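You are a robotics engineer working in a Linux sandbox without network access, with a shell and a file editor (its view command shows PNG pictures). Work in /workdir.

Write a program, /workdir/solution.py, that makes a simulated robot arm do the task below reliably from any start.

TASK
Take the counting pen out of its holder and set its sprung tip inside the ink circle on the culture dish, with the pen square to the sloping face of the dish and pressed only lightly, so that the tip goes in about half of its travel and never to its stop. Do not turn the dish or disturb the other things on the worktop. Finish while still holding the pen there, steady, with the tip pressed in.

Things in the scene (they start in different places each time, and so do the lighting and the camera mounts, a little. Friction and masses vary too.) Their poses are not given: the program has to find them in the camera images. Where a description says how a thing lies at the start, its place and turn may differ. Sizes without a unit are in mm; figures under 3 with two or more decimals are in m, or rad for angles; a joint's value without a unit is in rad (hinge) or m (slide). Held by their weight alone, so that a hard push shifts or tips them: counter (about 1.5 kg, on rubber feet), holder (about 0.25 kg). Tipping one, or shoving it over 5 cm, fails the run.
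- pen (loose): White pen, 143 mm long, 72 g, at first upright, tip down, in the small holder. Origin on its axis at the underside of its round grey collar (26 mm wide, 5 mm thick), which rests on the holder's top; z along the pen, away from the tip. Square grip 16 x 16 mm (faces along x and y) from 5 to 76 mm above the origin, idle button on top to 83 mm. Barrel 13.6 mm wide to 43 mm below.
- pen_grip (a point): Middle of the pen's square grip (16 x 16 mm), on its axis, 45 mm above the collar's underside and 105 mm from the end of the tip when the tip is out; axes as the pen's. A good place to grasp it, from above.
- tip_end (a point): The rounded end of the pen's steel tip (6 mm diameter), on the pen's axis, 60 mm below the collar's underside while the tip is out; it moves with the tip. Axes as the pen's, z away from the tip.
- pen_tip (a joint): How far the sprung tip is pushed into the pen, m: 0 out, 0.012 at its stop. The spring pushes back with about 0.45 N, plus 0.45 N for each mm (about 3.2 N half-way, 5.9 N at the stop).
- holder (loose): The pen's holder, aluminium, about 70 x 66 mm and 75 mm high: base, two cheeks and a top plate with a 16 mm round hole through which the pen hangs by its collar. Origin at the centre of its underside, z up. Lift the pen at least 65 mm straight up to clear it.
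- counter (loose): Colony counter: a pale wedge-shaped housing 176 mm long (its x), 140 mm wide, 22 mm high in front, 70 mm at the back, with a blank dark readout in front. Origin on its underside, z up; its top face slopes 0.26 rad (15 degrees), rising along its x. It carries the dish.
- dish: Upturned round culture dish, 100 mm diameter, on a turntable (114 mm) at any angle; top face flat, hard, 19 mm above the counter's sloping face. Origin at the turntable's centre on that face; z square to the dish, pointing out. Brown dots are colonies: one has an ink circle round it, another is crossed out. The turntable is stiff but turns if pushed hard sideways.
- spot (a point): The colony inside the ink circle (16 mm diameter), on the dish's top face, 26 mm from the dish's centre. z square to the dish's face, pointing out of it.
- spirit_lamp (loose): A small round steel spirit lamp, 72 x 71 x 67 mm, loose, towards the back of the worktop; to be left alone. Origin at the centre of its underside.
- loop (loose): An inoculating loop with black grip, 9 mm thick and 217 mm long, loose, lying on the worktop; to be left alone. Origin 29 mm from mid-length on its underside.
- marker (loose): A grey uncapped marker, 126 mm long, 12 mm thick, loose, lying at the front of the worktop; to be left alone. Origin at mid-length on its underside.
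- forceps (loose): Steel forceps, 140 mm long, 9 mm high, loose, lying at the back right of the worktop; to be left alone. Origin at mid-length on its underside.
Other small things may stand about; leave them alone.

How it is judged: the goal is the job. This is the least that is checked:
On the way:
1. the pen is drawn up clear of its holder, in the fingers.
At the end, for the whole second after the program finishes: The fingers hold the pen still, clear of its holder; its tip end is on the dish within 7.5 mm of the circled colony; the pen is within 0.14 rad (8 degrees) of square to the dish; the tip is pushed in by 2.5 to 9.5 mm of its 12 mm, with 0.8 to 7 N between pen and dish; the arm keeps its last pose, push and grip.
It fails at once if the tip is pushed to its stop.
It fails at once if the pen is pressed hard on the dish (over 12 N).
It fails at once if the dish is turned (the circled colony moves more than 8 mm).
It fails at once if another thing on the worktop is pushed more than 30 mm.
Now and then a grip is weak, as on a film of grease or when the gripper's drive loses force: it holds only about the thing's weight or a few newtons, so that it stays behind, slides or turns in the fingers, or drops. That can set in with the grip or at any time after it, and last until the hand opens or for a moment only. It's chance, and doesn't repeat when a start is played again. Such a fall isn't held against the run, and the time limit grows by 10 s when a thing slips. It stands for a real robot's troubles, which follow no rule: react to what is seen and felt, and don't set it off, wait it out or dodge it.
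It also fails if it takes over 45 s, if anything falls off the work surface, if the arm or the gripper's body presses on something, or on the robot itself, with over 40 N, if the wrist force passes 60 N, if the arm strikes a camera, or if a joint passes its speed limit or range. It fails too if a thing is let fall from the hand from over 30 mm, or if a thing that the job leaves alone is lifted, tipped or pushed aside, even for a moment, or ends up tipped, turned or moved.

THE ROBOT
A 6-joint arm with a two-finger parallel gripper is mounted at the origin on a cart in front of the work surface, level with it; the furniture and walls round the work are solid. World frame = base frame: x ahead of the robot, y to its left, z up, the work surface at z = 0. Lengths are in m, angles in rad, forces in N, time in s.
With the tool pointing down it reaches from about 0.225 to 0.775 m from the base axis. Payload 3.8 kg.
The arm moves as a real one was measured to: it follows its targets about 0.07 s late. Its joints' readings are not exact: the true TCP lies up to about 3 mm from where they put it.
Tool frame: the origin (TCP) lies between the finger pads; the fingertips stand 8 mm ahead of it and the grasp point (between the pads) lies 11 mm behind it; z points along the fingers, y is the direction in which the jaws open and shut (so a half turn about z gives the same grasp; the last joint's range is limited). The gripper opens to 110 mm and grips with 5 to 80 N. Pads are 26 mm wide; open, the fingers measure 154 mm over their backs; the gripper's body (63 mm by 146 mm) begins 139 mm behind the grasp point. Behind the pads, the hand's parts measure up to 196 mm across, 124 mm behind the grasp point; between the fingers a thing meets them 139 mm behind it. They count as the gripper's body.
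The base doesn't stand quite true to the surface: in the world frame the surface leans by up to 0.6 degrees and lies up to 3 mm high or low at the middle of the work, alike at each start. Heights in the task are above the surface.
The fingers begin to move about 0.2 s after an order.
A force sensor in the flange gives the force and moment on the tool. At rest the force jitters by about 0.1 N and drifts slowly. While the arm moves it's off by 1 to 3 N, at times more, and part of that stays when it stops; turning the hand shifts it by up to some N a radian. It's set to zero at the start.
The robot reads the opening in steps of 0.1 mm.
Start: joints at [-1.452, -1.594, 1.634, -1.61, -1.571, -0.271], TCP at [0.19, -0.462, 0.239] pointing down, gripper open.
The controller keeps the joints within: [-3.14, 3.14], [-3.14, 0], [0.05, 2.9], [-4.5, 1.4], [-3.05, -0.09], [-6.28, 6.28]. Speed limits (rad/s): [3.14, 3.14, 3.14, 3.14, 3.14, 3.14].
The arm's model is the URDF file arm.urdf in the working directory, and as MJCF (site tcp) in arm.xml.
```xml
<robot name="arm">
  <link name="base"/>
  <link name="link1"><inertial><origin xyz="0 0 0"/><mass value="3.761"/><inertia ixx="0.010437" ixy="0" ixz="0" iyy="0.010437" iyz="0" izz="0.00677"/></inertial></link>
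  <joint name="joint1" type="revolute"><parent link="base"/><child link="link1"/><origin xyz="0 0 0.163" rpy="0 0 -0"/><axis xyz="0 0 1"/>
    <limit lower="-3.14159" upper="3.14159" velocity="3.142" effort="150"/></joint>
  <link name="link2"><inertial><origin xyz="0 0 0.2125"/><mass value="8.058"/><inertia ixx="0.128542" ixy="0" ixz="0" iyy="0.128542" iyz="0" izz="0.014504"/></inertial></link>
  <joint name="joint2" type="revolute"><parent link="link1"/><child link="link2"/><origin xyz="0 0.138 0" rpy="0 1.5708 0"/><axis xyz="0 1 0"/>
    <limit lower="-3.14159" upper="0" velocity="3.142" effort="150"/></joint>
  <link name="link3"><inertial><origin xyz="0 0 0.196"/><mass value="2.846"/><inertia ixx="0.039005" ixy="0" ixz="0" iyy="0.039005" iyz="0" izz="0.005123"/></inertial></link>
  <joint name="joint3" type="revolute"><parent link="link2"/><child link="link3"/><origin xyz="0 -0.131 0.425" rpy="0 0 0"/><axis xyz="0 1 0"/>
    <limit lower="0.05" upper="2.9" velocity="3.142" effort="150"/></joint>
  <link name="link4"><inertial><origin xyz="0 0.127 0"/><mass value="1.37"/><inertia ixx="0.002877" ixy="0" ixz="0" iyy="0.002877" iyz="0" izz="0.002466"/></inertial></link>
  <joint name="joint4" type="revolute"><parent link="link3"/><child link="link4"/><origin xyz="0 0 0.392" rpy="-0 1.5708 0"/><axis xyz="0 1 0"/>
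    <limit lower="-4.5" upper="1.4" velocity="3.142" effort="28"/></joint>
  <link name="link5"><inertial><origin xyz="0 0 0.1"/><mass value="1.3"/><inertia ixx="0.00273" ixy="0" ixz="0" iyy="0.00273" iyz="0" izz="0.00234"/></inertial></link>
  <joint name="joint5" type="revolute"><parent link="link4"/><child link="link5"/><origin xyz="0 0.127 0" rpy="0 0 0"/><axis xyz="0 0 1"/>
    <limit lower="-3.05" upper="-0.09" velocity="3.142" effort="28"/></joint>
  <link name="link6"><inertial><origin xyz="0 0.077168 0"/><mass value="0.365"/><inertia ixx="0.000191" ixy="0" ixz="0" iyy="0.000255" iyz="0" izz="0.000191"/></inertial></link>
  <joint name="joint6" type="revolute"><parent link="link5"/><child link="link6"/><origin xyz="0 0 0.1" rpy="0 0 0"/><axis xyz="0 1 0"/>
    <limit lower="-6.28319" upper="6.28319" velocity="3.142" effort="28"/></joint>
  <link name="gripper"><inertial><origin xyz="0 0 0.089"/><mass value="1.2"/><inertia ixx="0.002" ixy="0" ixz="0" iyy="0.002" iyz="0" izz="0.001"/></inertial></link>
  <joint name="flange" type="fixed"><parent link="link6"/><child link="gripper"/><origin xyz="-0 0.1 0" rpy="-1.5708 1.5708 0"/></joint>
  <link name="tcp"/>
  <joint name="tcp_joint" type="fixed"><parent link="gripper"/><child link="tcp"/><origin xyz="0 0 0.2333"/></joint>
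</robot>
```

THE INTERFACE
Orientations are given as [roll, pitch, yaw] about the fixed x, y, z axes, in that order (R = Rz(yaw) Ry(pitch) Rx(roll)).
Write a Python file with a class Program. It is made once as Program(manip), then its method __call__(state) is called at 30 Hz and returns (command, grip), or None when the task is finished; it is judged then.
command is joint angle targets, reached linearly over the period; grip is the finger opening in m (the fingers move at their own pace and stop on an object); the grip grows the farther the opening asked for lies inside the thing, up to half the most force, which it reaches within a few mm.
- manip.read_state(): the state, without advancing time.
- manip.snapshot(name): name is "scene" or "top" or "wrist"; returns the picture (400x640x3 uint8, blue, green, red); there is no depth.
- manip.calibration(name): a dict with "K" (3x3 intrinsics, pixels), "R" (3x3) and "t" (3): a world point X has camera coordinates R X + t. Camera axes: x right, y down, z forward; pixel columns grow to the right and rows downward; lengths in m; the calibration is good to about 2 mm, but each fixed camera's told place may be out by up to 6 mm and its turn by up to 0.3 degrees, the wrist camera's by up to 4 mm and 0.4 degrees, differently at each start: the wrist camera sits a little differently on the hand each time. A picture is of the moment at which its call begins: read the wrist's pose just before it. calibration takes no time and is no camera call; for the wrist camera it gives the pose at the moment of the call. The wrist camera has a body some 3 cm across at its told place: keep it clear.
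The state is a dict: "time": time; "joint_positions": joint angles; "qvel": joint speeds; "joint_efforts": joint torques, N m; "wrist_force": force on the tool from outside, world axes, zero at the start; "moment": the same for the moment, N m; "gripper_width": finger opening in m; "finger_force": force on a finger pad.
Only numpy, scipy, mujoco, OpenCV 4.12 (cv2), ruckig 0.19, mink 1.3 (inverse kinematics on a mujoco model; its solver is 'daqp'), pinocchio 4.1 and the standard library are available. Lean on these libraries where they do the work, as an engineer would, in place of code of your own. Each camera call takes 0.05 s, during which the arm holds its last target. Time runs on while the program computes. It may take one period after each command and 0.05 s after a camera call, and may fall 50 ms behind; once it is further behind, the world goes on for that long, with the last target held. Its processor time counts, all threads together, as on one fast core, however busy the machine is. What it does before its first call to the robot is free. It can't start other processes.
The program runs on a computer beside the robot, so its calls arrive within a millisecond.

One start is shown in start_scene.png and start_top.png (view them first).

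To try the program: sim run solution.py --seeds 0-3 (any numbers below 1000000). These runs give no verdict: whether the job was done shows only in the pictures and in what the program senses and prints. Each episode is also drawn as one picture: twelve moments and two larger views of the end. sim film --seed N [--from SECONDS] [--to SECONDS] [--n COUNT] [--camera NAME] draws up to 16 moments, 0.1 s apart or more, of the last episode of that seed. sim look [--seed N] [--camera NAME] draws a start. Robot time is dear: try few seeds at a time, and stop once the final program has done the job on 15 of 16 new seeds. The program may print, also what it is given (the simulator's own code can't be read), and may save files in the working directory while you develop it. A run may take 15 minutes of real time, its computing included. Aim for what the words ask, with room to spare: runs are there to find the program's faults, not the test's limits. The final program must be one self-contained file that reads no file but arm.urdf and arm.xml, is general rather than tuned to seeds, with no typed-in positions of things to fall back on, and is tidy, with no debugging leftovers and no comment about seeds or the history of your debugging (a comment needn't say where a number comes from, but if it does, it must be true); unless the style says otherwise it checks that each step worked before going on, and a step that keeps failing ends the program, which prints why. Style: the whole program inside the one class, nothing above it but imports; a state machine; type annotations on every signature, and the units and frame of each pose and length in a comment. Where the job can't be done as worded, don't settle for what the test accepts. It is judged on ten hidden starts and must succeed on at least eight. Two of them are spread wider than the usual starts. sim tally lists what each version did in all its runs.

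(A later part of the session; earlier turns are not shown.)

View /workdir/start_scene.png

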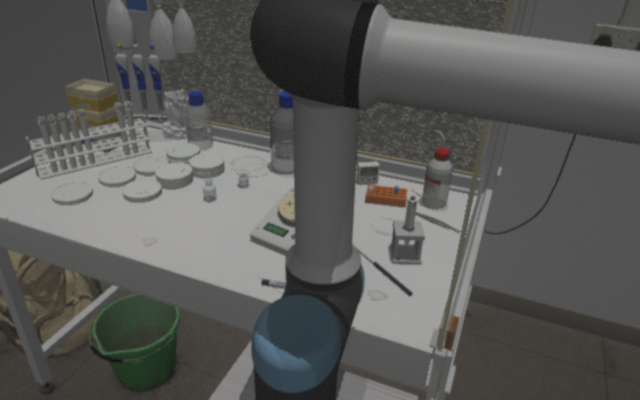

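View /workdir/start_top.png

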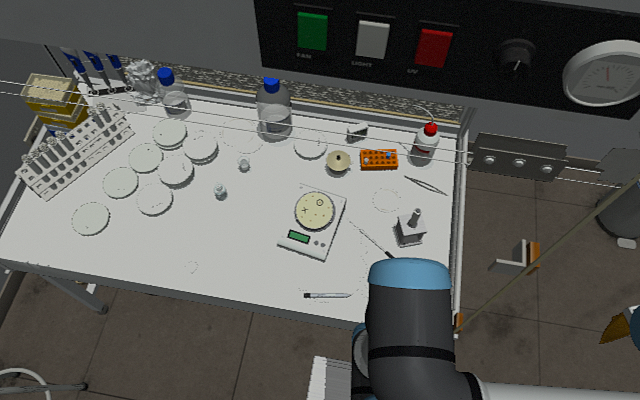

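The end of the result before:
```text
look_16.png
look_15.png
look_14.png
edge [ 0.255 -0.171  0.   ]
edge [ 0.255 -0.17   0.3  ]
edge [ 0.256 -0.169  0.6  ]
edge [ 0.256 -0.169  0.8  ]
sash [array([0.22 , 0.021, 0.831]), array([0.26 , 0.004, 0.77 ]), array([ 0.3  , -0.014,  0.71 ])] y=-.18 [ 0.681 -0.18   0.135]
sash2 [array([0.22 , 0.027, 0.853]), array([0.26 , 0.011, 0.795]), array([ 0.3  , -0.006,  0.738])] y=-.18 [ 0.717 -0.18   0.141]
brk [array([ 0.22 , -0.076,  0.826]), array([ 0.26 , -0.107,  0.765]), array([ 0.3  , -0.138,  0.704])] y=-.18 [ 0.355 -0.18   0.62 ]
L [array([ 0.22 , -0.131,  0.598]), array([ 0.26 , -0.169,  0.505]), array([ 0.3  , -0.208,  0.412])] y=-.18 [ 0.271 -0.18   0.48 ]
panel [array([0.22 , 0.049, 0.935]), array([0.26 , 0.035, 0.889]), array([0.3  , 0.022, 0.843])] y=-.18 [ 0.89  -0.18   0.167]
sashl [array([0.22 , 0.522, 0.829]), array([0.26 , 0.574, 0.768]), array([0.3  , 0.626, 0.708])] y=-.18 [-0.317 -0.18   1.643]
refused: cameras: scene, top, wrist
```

```bash
cd /workdir; cat > dev/probe0.py <<'E'
import numpy as np, cv2, pickle, time, glob
class Program:
    def __init__(s, m): s.m=m
    def __call__(s, st):
        d={}
        for n in ['scene','top','wrist']:
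            c=s.m.calibration(n); im=s.m.snapshot(n); d[n]=(c,im)
        d['q']=st['joint_positions']
        f='/workdir/data/s_%d.pkl'%int(abs(d['top'][0]['t'][0])*1e6)
        pickle.dump(d,open(f,'wb')); print(f)
        return None
E
for s in 2 4 10; do sim run dev/probe0.py --seeds $s; done; for s in $(seq 13 48); do sim look --seed $s --camera top >/dev/null; done; ls pics | wc -l;  python dev/mont.py data/m.png 3 pics/look_{17..28}.png
```

View /workdir/data/m.png

```text
seed 2: ran (1.45 s)
  peaks (forces smoothed over 0.04 s; joint_speed as a share of its limit): {'wrist_N': 0.02, 'joint_speed': 0.0}
  printed:
    /workdir/data/s_158444.pkl
1 run
seed 4: ran (1.45 s)
  peaks (forces smoothed over 0.04 s; joint_speed as a share of its limit): {'wrist_N': 0.02, 'joint_speed': 0.0}
  printed:
    /workdir/data/s_159399.pkl
1 run
seed 10: ran (1.45 s)
  peaks (forces smoothed over 0.04 s; joint_speed as a share of its limit): {'wrist_N': 0.02, 'joint_speed': 0.0}
  printed:
    /workdir/data/s_161221.pkl
1 run
52
[ WARN:0@0.006] global loadsave.cpp:275 findDecoder imread_('pics/look_17.png'): can't open/read file: check file path/integrity
Traceback (most recent call last):
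  File "/workdir/dev/mont.py", line 6, in <module>
    cv2.imwrite(sys.argv[1],mont([cv2.imread(f) for f in sys.argv[3:]],int(sys.argv[2])))
                            ~~~~^^^^^^^^^^^^^^^^^^^^^^^^^^^^^^^^^^^^^^^^^^^^^^^^^^^^^^^^
  File "/workdir/dev/mont.py", line 4, in mont
    return np.vstack([np.hstack(ims[i:i+cols]) for i in range(0,len(ims),cols)])
                      ~~~~~~~~~^^^^^^^^^^^^^^^
ValueError: all the input arrays must have same number of dimensions, but the array at index 0 has 1 dimension(s) and the array at index 1 has 3 dimension(s)
```

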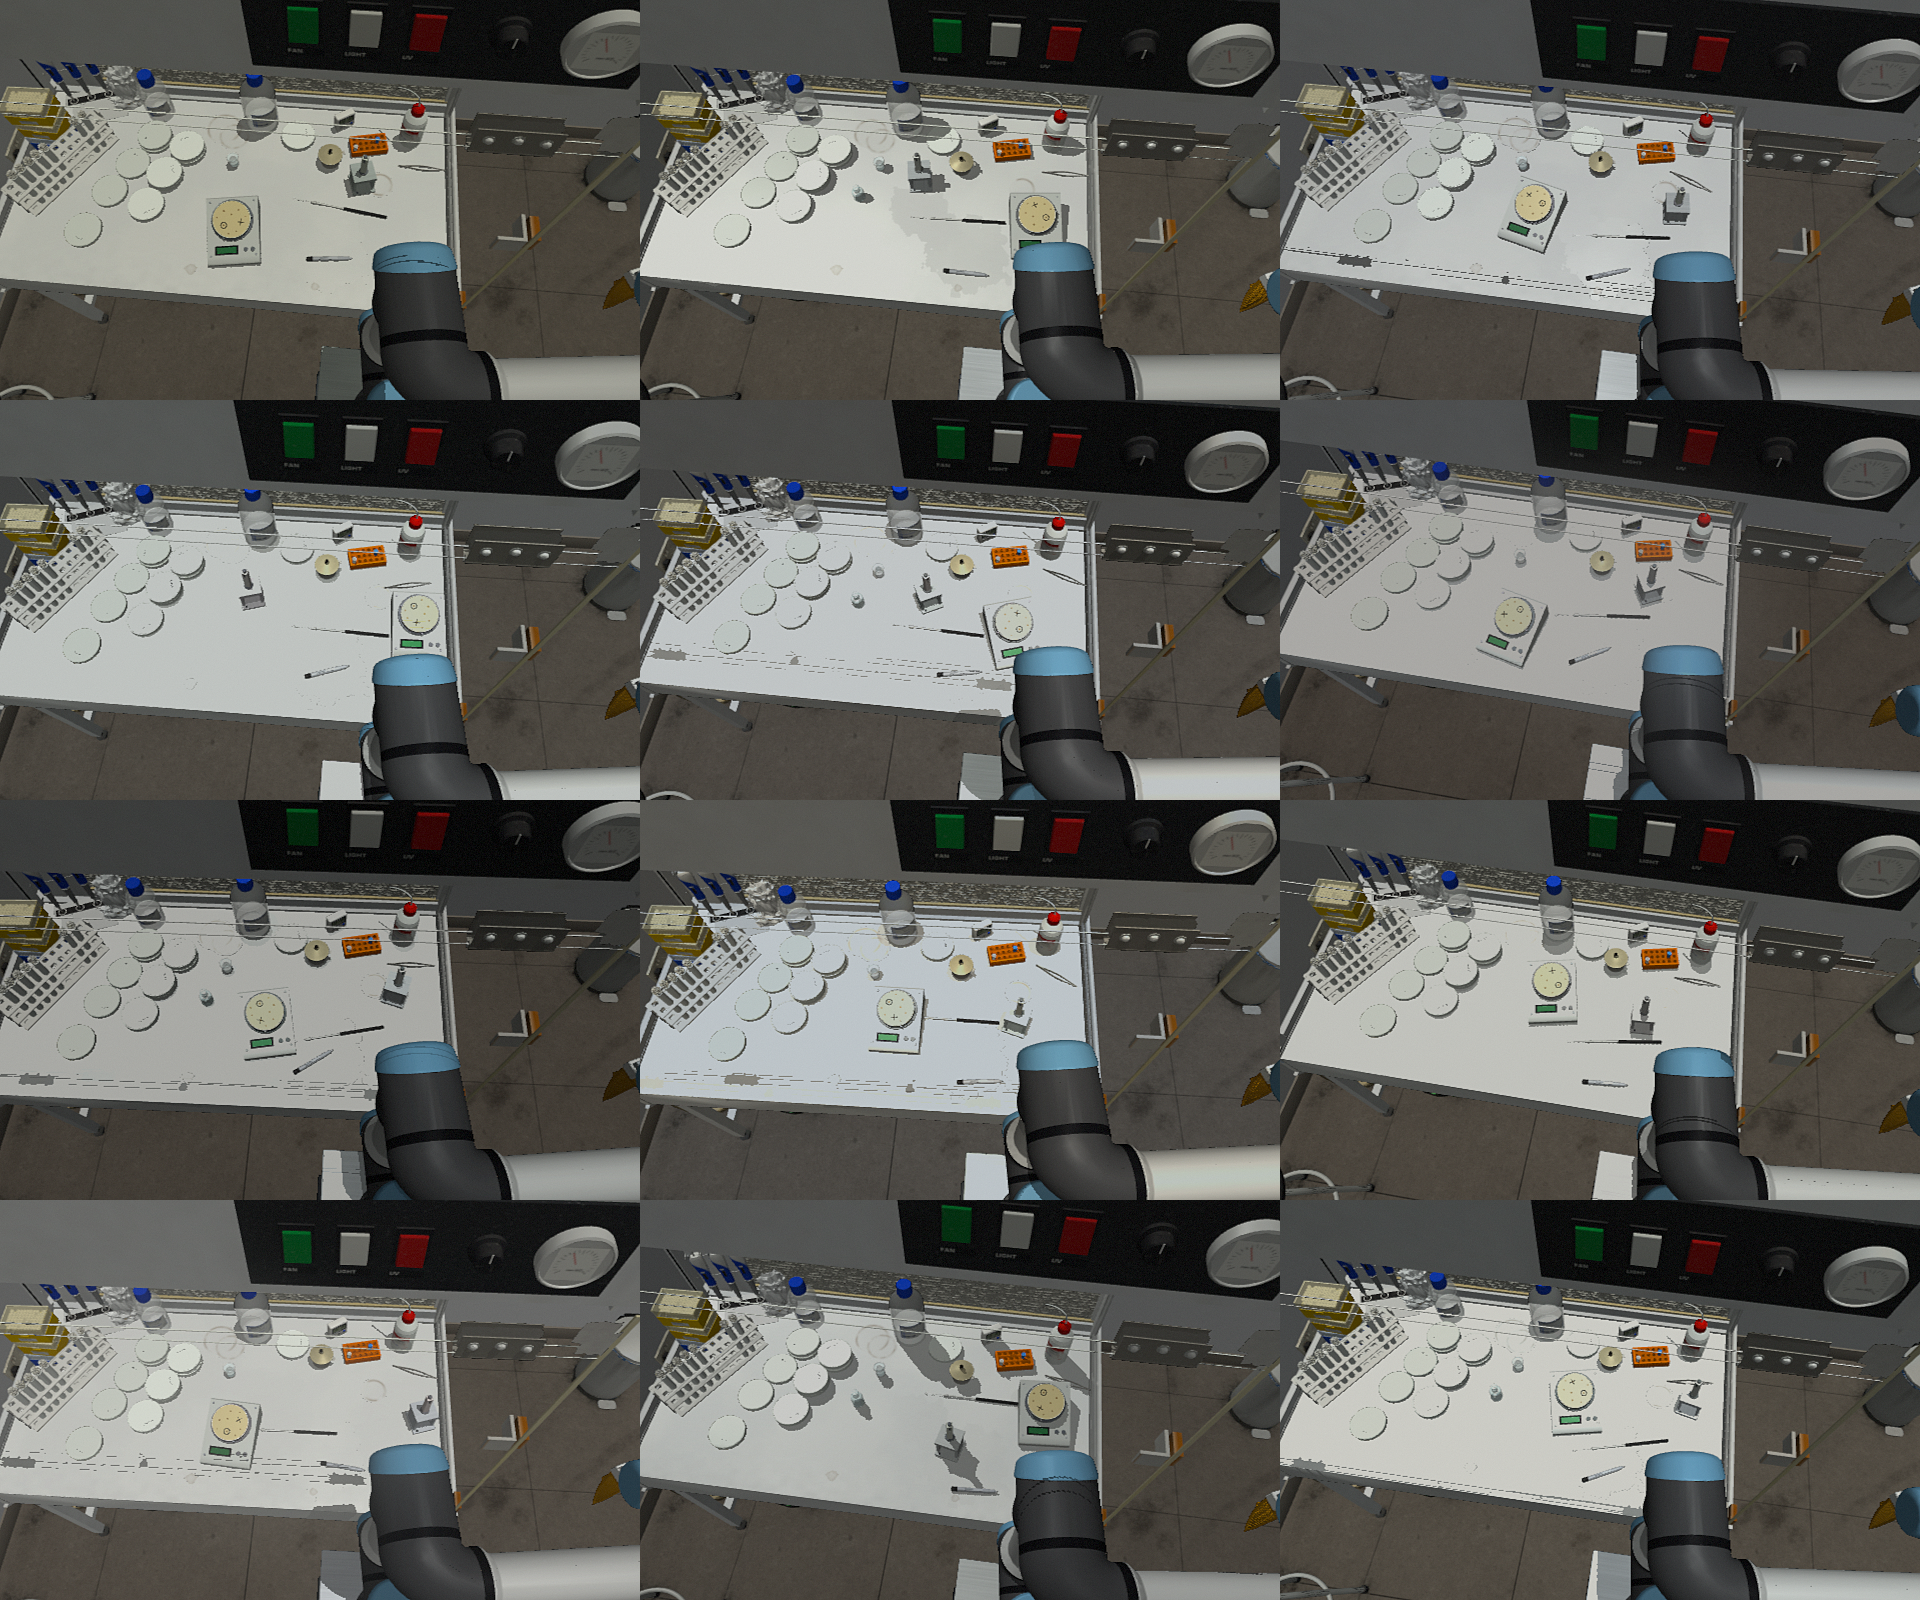

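```bash
cd /workdir; ls pics | tr '\n' ' '; cat > dev/rect.py <<'E'
import pickle,cv2,numpy as np,sys
from mont import mont
def rect(c,im,z,x0=.2,x1=.85,y0=-.25,y1=.65,s=.001):
    X,Y=np.meshgrid(np.arange(x1,x0,-s),np.arange(y1,y0,-s),indexing='ij')
    p=(np.stack([X,Y,0*X+z],-1)@c['R'].T+c['t'])@c['K'].T
    o=cv2.remap(im,(p[...,0]/p[...,2]).astype('f4'),(p[...,1]/p[...,2]).astype('f4'),cv2.INTER_CUBIC)
    for x in np.arange(.3,.81,.1):
        for y in np.arange(-.2,.61,.1):
            q=(int((y1-y)/s),int((x1-x)/s));cv2.circle(o,q,2,(0,0,255),-1);cv2.putText(o,f'{x:.1f},{y:.1f}',q,0,.35,(255,0,0))
    return o
if __name__=='__main__':
    o=[]
    for f in ['p0','s_158444','s_159399','s_161221']:
        d=pickle.load(open(f'data/{f}.pkl','rb')); o.append(rect(*d['top'],.072))
    cv2.imwrite('data/m.png',mont(o,2))
E
python dev/rect.py
```

View /workdir/data/m.png

```text
look_1.png look_10.png look_11.png look_12.png look_13.png look_14.png look_15.png look_16.png look_18.png look_19.png look_2.png look_20.png look_21.png look_22.png look_23.png look_24.png look_25.png look_26.png look_27.png look_28.png look_29.png look_3.png look_30.png look_31.png look_32.png look_33.png look_34.png look_35.png look_36.png look_37.png look_38.png look_39.png look_4.png look_40.png look_41.png look_42.png look_43.png look_44.png look_45.png look_46.png look_47.png look_48.png look_49.png look_5.png look_50.png look_51.png look_52.png look_53.png look_6.png look_7.png look_8.png look_9.png
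```

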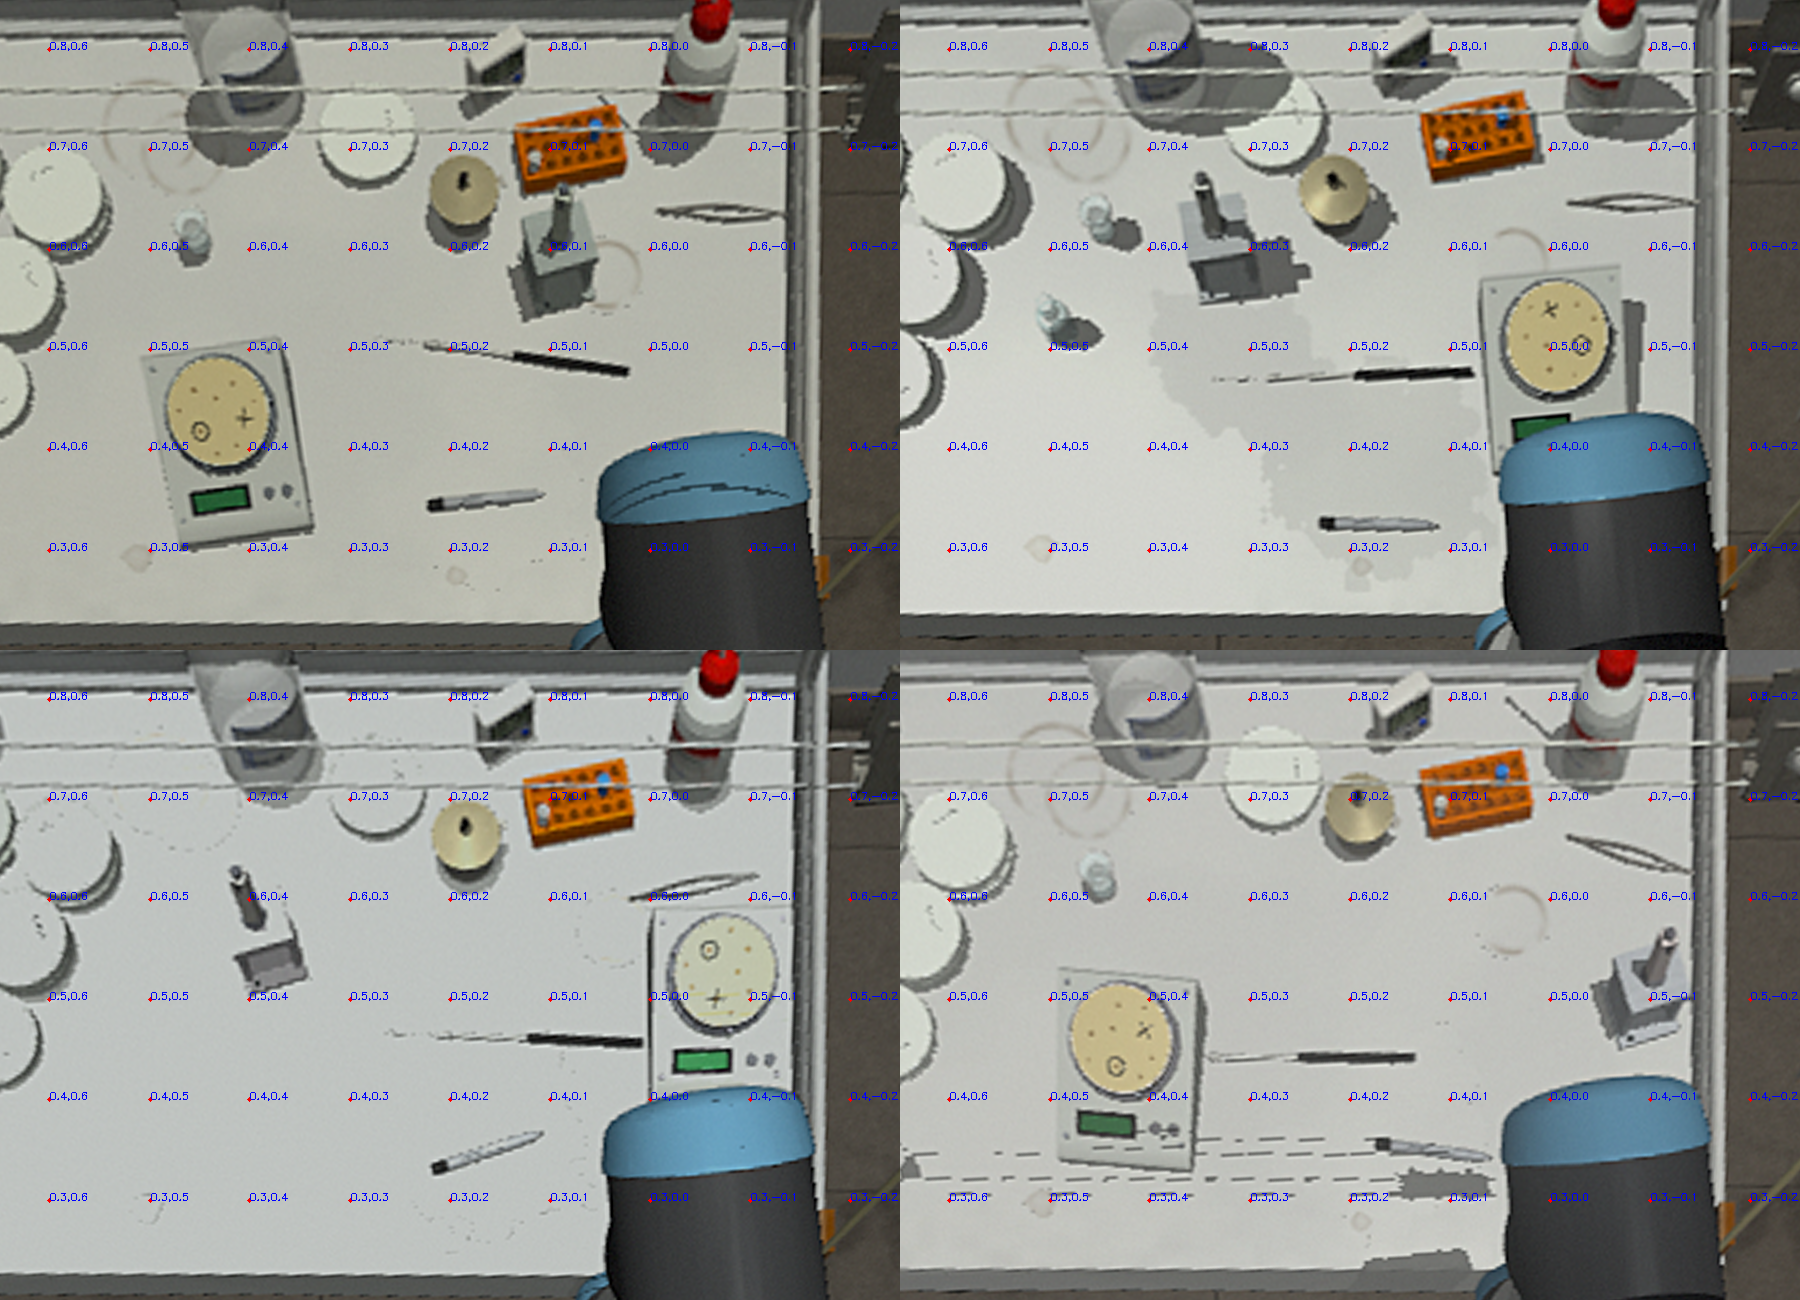

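```bash
cd /workdir; cat > dev/base.py <<'E'
import numpy as np, cv2, pickle, time, mujoco, mink, ruckig
from scipy.spatial.transform import Rotation as Rot
np.set_printoptions(precision=4, suppress=True, linewidth=150)
class Base:
    def __init__(s, m):
        s.m=m; s.model=mujoco.MjModel.from_xml_path('arm.xml'); s.cfg=mink.Configuration(s.model)
        s.task=mink.FrameTask('tcp','site',1.,.3); s.gen=None; s.grip=.11; s.shots=[]; s.log=[]
    def fk(s,q):
        s.cfg.update(np.array(q)); return s.cfg.get_transform_frame_to_world('tcp','site').as_matrix()
    def ik(s,T,q):
        s.cfg.update(np.array(q)); s.task.set_target(mink.SE3.from_matrix(T))
        for i in range(50):
            v=mink.solve_ik(s.cfg,[s.task],1.,'daqp',damping=1e-6); v*=min(1,.4/max(1e-9,abs(v).max())); s.cfg.integrate_inplace(v,1.)
            if abs(v).max()<1e-4: break
        return s.cfg.q.copy()
    def pose(s,p,yaw,tilt=(0,0,0)):
        T=np.eye(4); T[:3,:3]=(Rot.from_rotvec(tilt)*Rot.from_euler('xyz',[np.pi,0,yaw])).as_matrix(); T[:3,3]=p; return T
    def prof(s,a,b,v,ac):
        n=len(a); i=ruckig.InputParameter(n); i.current_position=list(a); i.target_position=list(b)
        i.max_velocity=[v]*n; i.max_acceleration=[ac]*n; i.max_jerk=[ac*8]*n; i.synchronization=ruckig.Synchronization.Phase
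        t=ruckig.Trajectory(n); ruckig.Ruckig(n).calculate(i,t)
        return [np.array(t.at_time(min(x,t.duration))[0]) for x in np.arange(1/30,t.duration+1/30,1/30)]
    def mj(s,q,v=1.5):
        for x in s.prof(s.q,q,v,3.): s.q=x; yield
    def ml(s,T,v=.3):
        A=s.fk(s.q); rv=Rot.from_matrix(T[:3,:3]@A[:3,:3].T).as_rotvec(); L=max(np.linalg.norm(T[:3,3]-A[:3,3]),np.linalg.norm(rv)*.2,1e-5)
        for x in s.prof([0],[L],v,.8):
            u=x[0]/L; B=np.eye(4); B[:3,:3]=Rot.from_rotvec(rv*u).as_matrix()@A[:3,:3]; B[:3,3]=A[:3,3]+u*(T[:3,3]-A[:3,3]); s.q=s.ik(B,s.q); yield
    def wait(s,t):
        for i in range(int(t*30)): yield
    def shot(s,n,tag=''):
        q=s.m.read_state()['joint_positions']; c=s.m.calibration(n); s.shots.append(dict(n=n,c=c,im=s.m.snapshot(n),q=q,T=s.fk(q),tag=tag))
    def __call__(s,st):
        s.st=st
        if s.gen is None: s.q=np.array(st['joint_positions']); s.gen=s.run()
        s.log.append(dict(st,cmd=s.q))
        try: next(s.gen)
        except StopIteration:
            f='/workdir/data/r_%d.pkl'%int(abs(s.m.calibration('top')['t'][0])*1e6); pickle.dump((s.shots,s.log),open(f,'wb')); print(f); return None
        return s.q,s.grip
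E
python - <<'E'
import sys; sys.path.insert(0,'dev')
from base import *
b=Base(None); q0=np.array([-1.452, -1.594, 1.634, -1.61, -1.571, -0.271]); T=b.fk(q0); print(T)
d=pickle.load(open('data/p0.pkl','rb'))
for f in ['p0','s_158444','s_159399','s_161221']:
    d=pickle.load(open(f'data/{f}.pkl','rb'));c=d['wrist'][0]; C=np.eye(4);C[:3,:3]=c['R'];C[:3,3]=c['t']; print((np.linalg.inv(T)@np.linalg.inv(C))[:3],c['K'].ravel()[[0,2,5]])
t=time.time();print(b.ik(b.pose([.07,-.17,.28],-1.18),q0),time.time()-t)
print(b.ik(b.pose([.07,-.17,.28],-1.18+np.pi),q0))
E
```

```text
[[-0.38    0.925  -0.0003  0.1901]
 [ 0.925   0.38    0.0008 -0.4623]
 [ 0.0008  0.     -1.      0.2388]
 [ 0.      0.      0.      1.    ]]
[[-0.0004  0.9743  0.2253 -0.0748]
 [-1.     -0.0003 -0.0005  0.0075]
 [-0.0004 -0.2253  0.9743 -0.2139]] [306.3611 317.9714 202.4448]
[[-0.0004  0.9743  0.2253 -0.0748]
 [-1.     -0.0003 -0.0005  0.0075]
 [-0.0004 -0.2253  0.9743 -0.2139]] [306.3611 317.9714 202.4448]
[[-0.0004  0.9743  0.2253 -0.0748]
 [-1.     -0.0003 -0.0005  0.0075]
 [-0.0004 -0.2253  0.9743 -0.2139]] [306.3611 317.9714 202.4448]
[[-0.0004  0.9743  0.2253 -0.0748]
 [-1.     -0.0003 -0.0005  0.0075]
 [-0.0004 -0.2253  0.9743 -0.2139]] [306.3611 317.9714 202.4448]
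[-1.9969 -2.4395  1.9744 -1.1057 -1.5708  2.3247] 0.0019168853759765625
[-1.9968 -2.4395  1.9744 -1.1057 -1.5708 -0.8169]
```

```bash
cd /workdir; cat > dev/p1.txt <<'E'
class Program(Base):
    def run(s):
        s.shot('top');s.shot('scene')
        tuck=s.ik(s.pose([.10,-.137,.28],2.2),s.q)
        yield from s.mj(tuck)
        yield from s.wait(.2); s.shot('scene','tuck');s.shot('wrist','tuck')
        q=tuck.copy(); q[0]=-.3
        yield from s.mj(q)
        yield from s.mj(s.ik(s.pose([.46,.2,.29],np.pi),s.q))
        yield from s.wait(.3)
        for n in ('wrist','scene','top'): s.shot(n,'survey')
        # pen at about (.60,.09), dish at (.44,.43)
        for p,yaw in (([.57,.1,.22],np.pi),([.595,.09,.19],np.pi+.3),([.42,.43,.2],np.pi)):
            yield from s.ml(s.pose(p,yaw)); yield from s.wait(.3); s.shot('wrist','close')
        s.grip=0.
        yield from s.ml(s.pose([.5,-.08,.25],np.pi/2*3,(-.75,0,0))); yield from s.wait(.5)
        s.shot('wrist','wall');s.shot('scene','wall')
        f0=s.st['wrist_force'].copy(); T=s.fk(s.q)
        while T[1,3]>-.215:
            T[1,3]-=(.04 if T[1,3]>-.135 else .012)/30; s.q=s.ik(T,s.q); yield
            f=s.st['wrist_force']-f0
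            if np.linalg.norm(f)>5: break
        print('stop',s.fk(s.st['joint_positions'])[:3,3],f); s.shot('wrist','wall');s.shot('scene','wall')
        T[1,3]+=.03; yield from s.ml(T)
E
cat dev/base.py dev/p1.txt > dev/p1.py; sim run dev/p1.py --seeds 1; ls -t pics | head -2
```

```text
seed 1: ran (22.47 s)
  peaks (forces smoothed over 0.04 s; joint_speed as a share of its limit): {'wrist_N': 2.26, 'joint_speed': 0.48}
  printed:
    stop [ 0.5    -0.2144  0.25  ] [0.3653 0.4518 0.1975]
    /workdir/data/r_160554.pkl
seed 1 drawn, picture: /workdir/pics/film_5_1.png
1 run
film_5_1.png
look_53.png
```

```bash
cd /workdir; cat > dev/show.py <<'E'
import pickle,sys,cv2
from mont import mont
sh,lg=pickle.load(open(sys.argv[1],'rb'))
idx=eval(sys.argv[2]) if len(sys.argv)>2 else range(len(sh))
o=[]
for i in idx:
    im=sh[i]['im'].copy(); cv2.putText(im,f"{i} {sh[i]['tag']}",(5,15),0,.5,(0,0,255)); o.append(im)
cv2.imwrite('data/m.png',mont(o,3))
E
python dev/show.py data/r_160554.pkl 'range(2,14)'
```

View /workdir/data/m.png

View /workdir/pics/film_5_1.png

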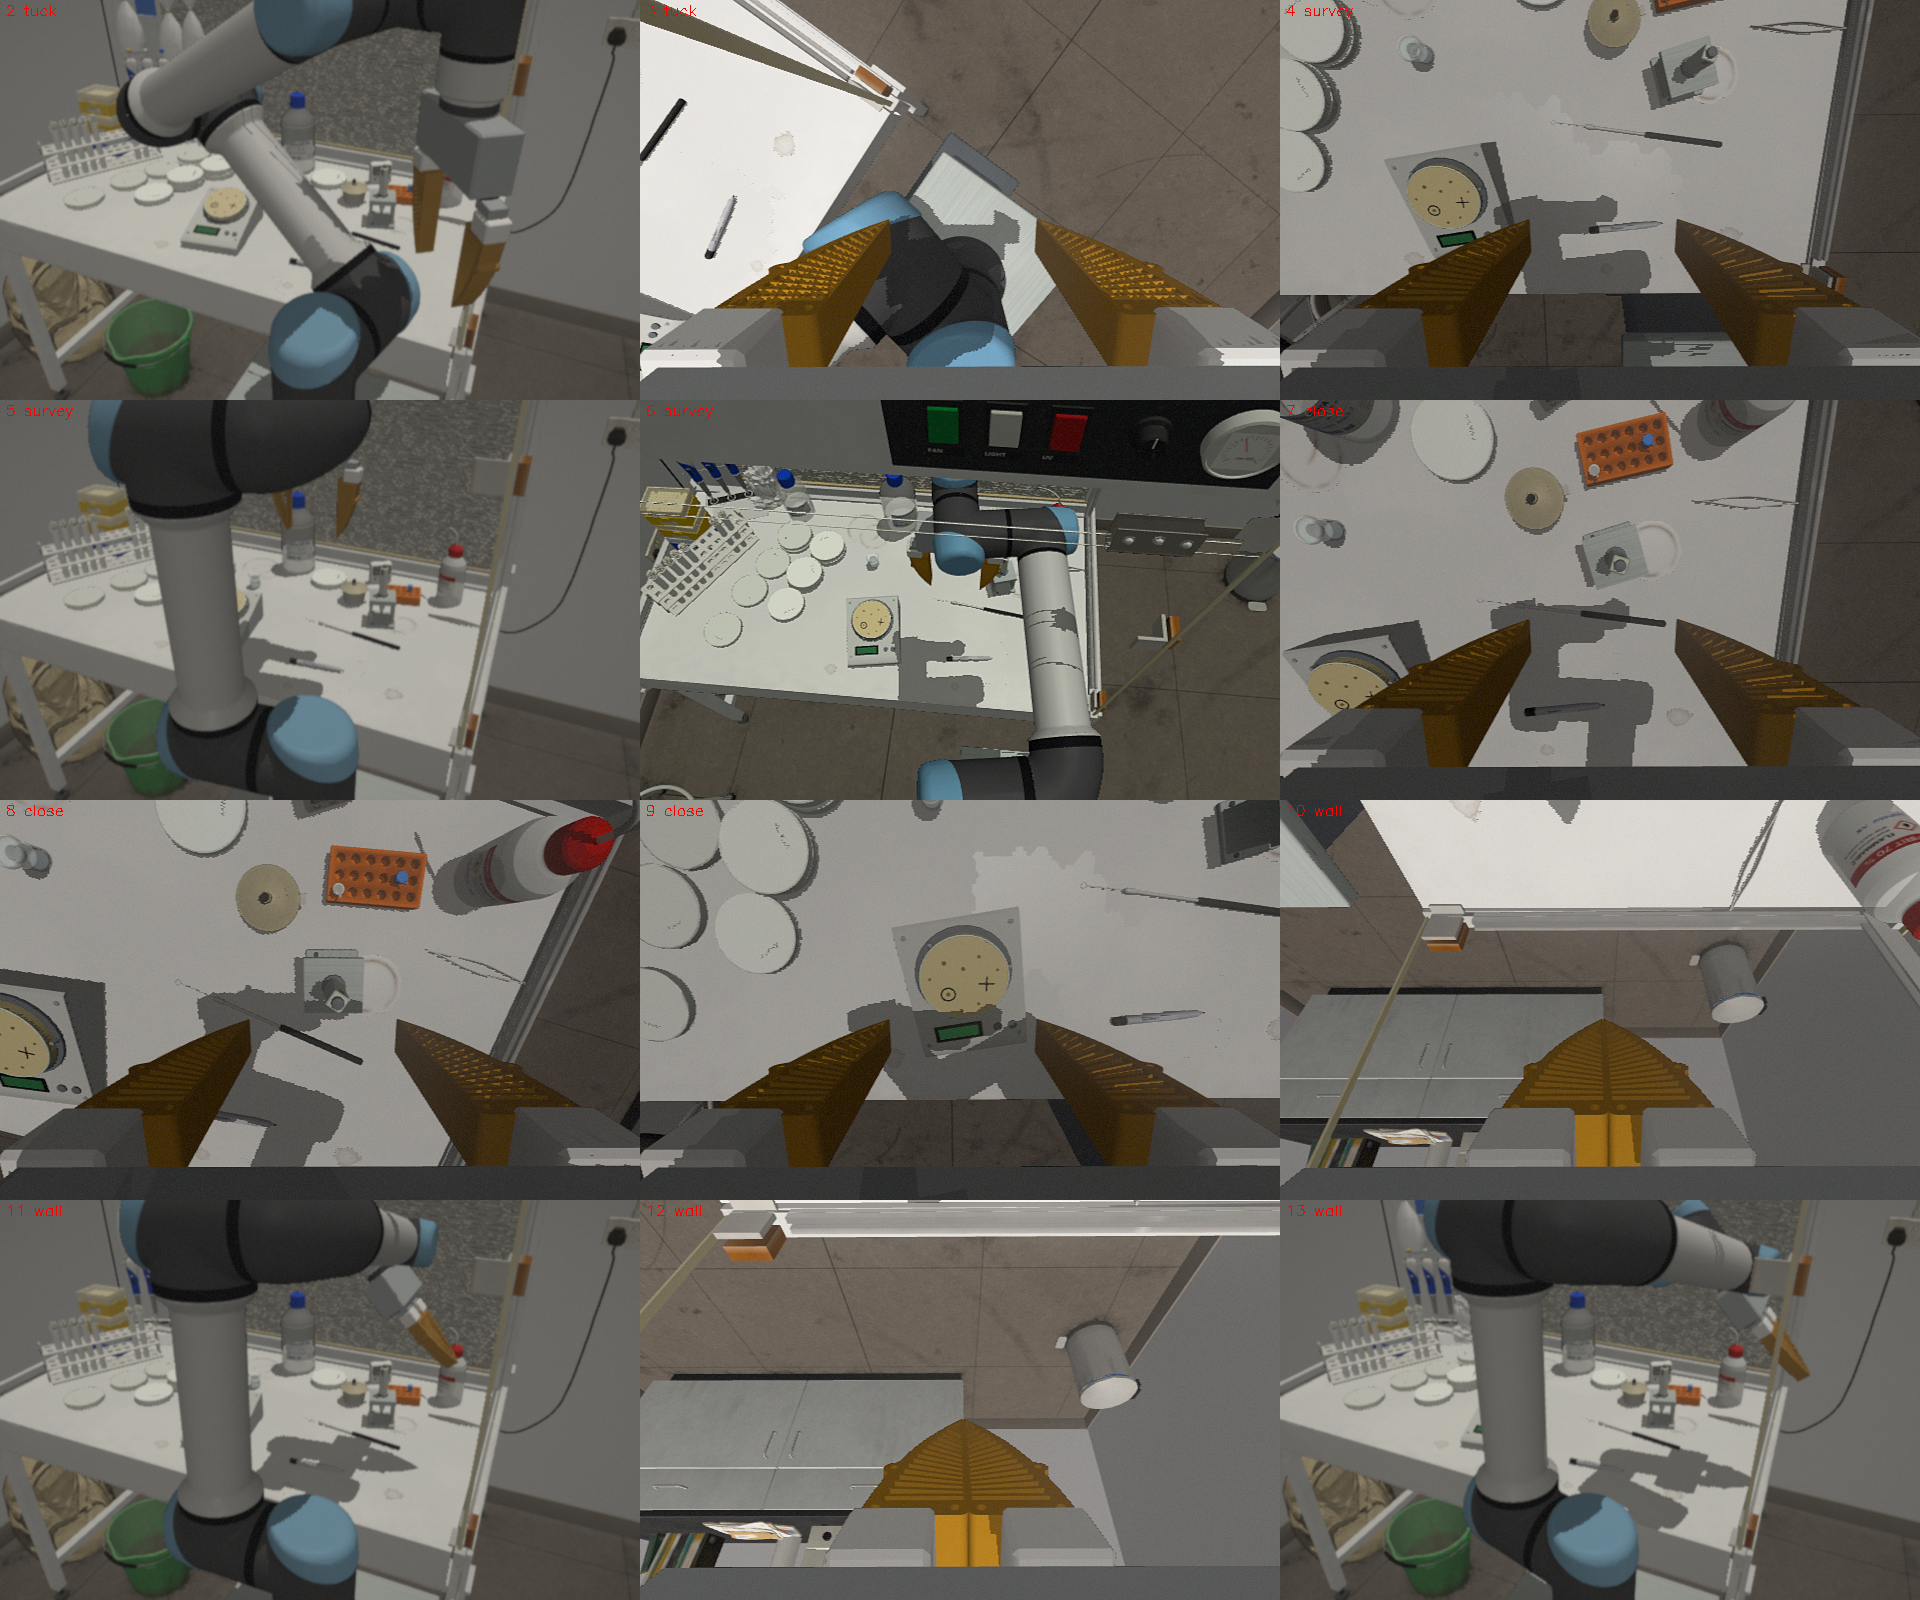

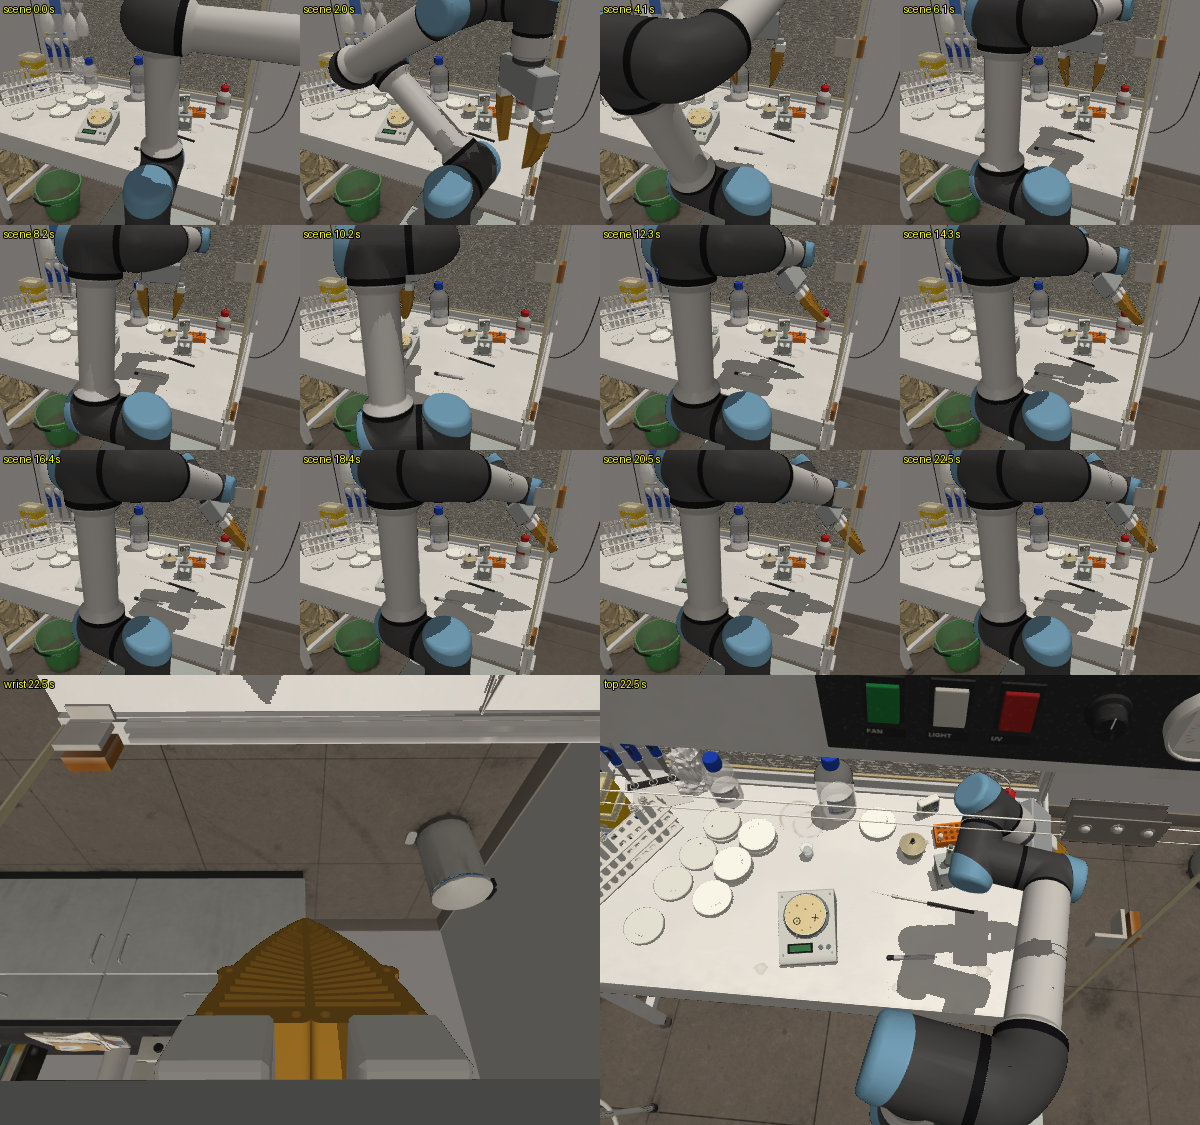

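```bash
cd /workdir; cat > dev/z.py <<'E'
import pickle,cv2,numpy as np
from mont import mont
sh,lg=pickle.load(open('data/r_160554.pkl','rb'))
def crop(i,u,v,r=50):
    return cv2.resize(cv2.getRectSubPix(sh[i]['im'],(2*r,2*r),(u,v)),(600,600),interpolation=cv2.INTER_CUBIC)
cv2.imwrite('data/m.png',mont([crop(4,410,65),crop(7,335,155),crop(8,335,185),crop(9,322,175,60),crop(4,165,195,60),crop(0,362,178,30)],3))
def ray(i,u,v):
    c=sh[i]['c']; return -c['R'].T@c['t'], c['R'].T@np.linalg.solve(c['K'],[u,v,1])
for p in [(472,60),(472,90),(510,60),(510,92)]:
    o,r=ray(5,*p); print(o+r*(.255-o[0])/r[0])
E
python dev/z.py
```

View /workdir/data/m.png

```text
[ 0.255      -0.11928601  0.51274062]
[ 0.255      -0.12519535  0.4728092 ]
[ 0.255      -0.16618644  0.51765118]
[ 0.255      -0.17360383  0.4763183 ]
```

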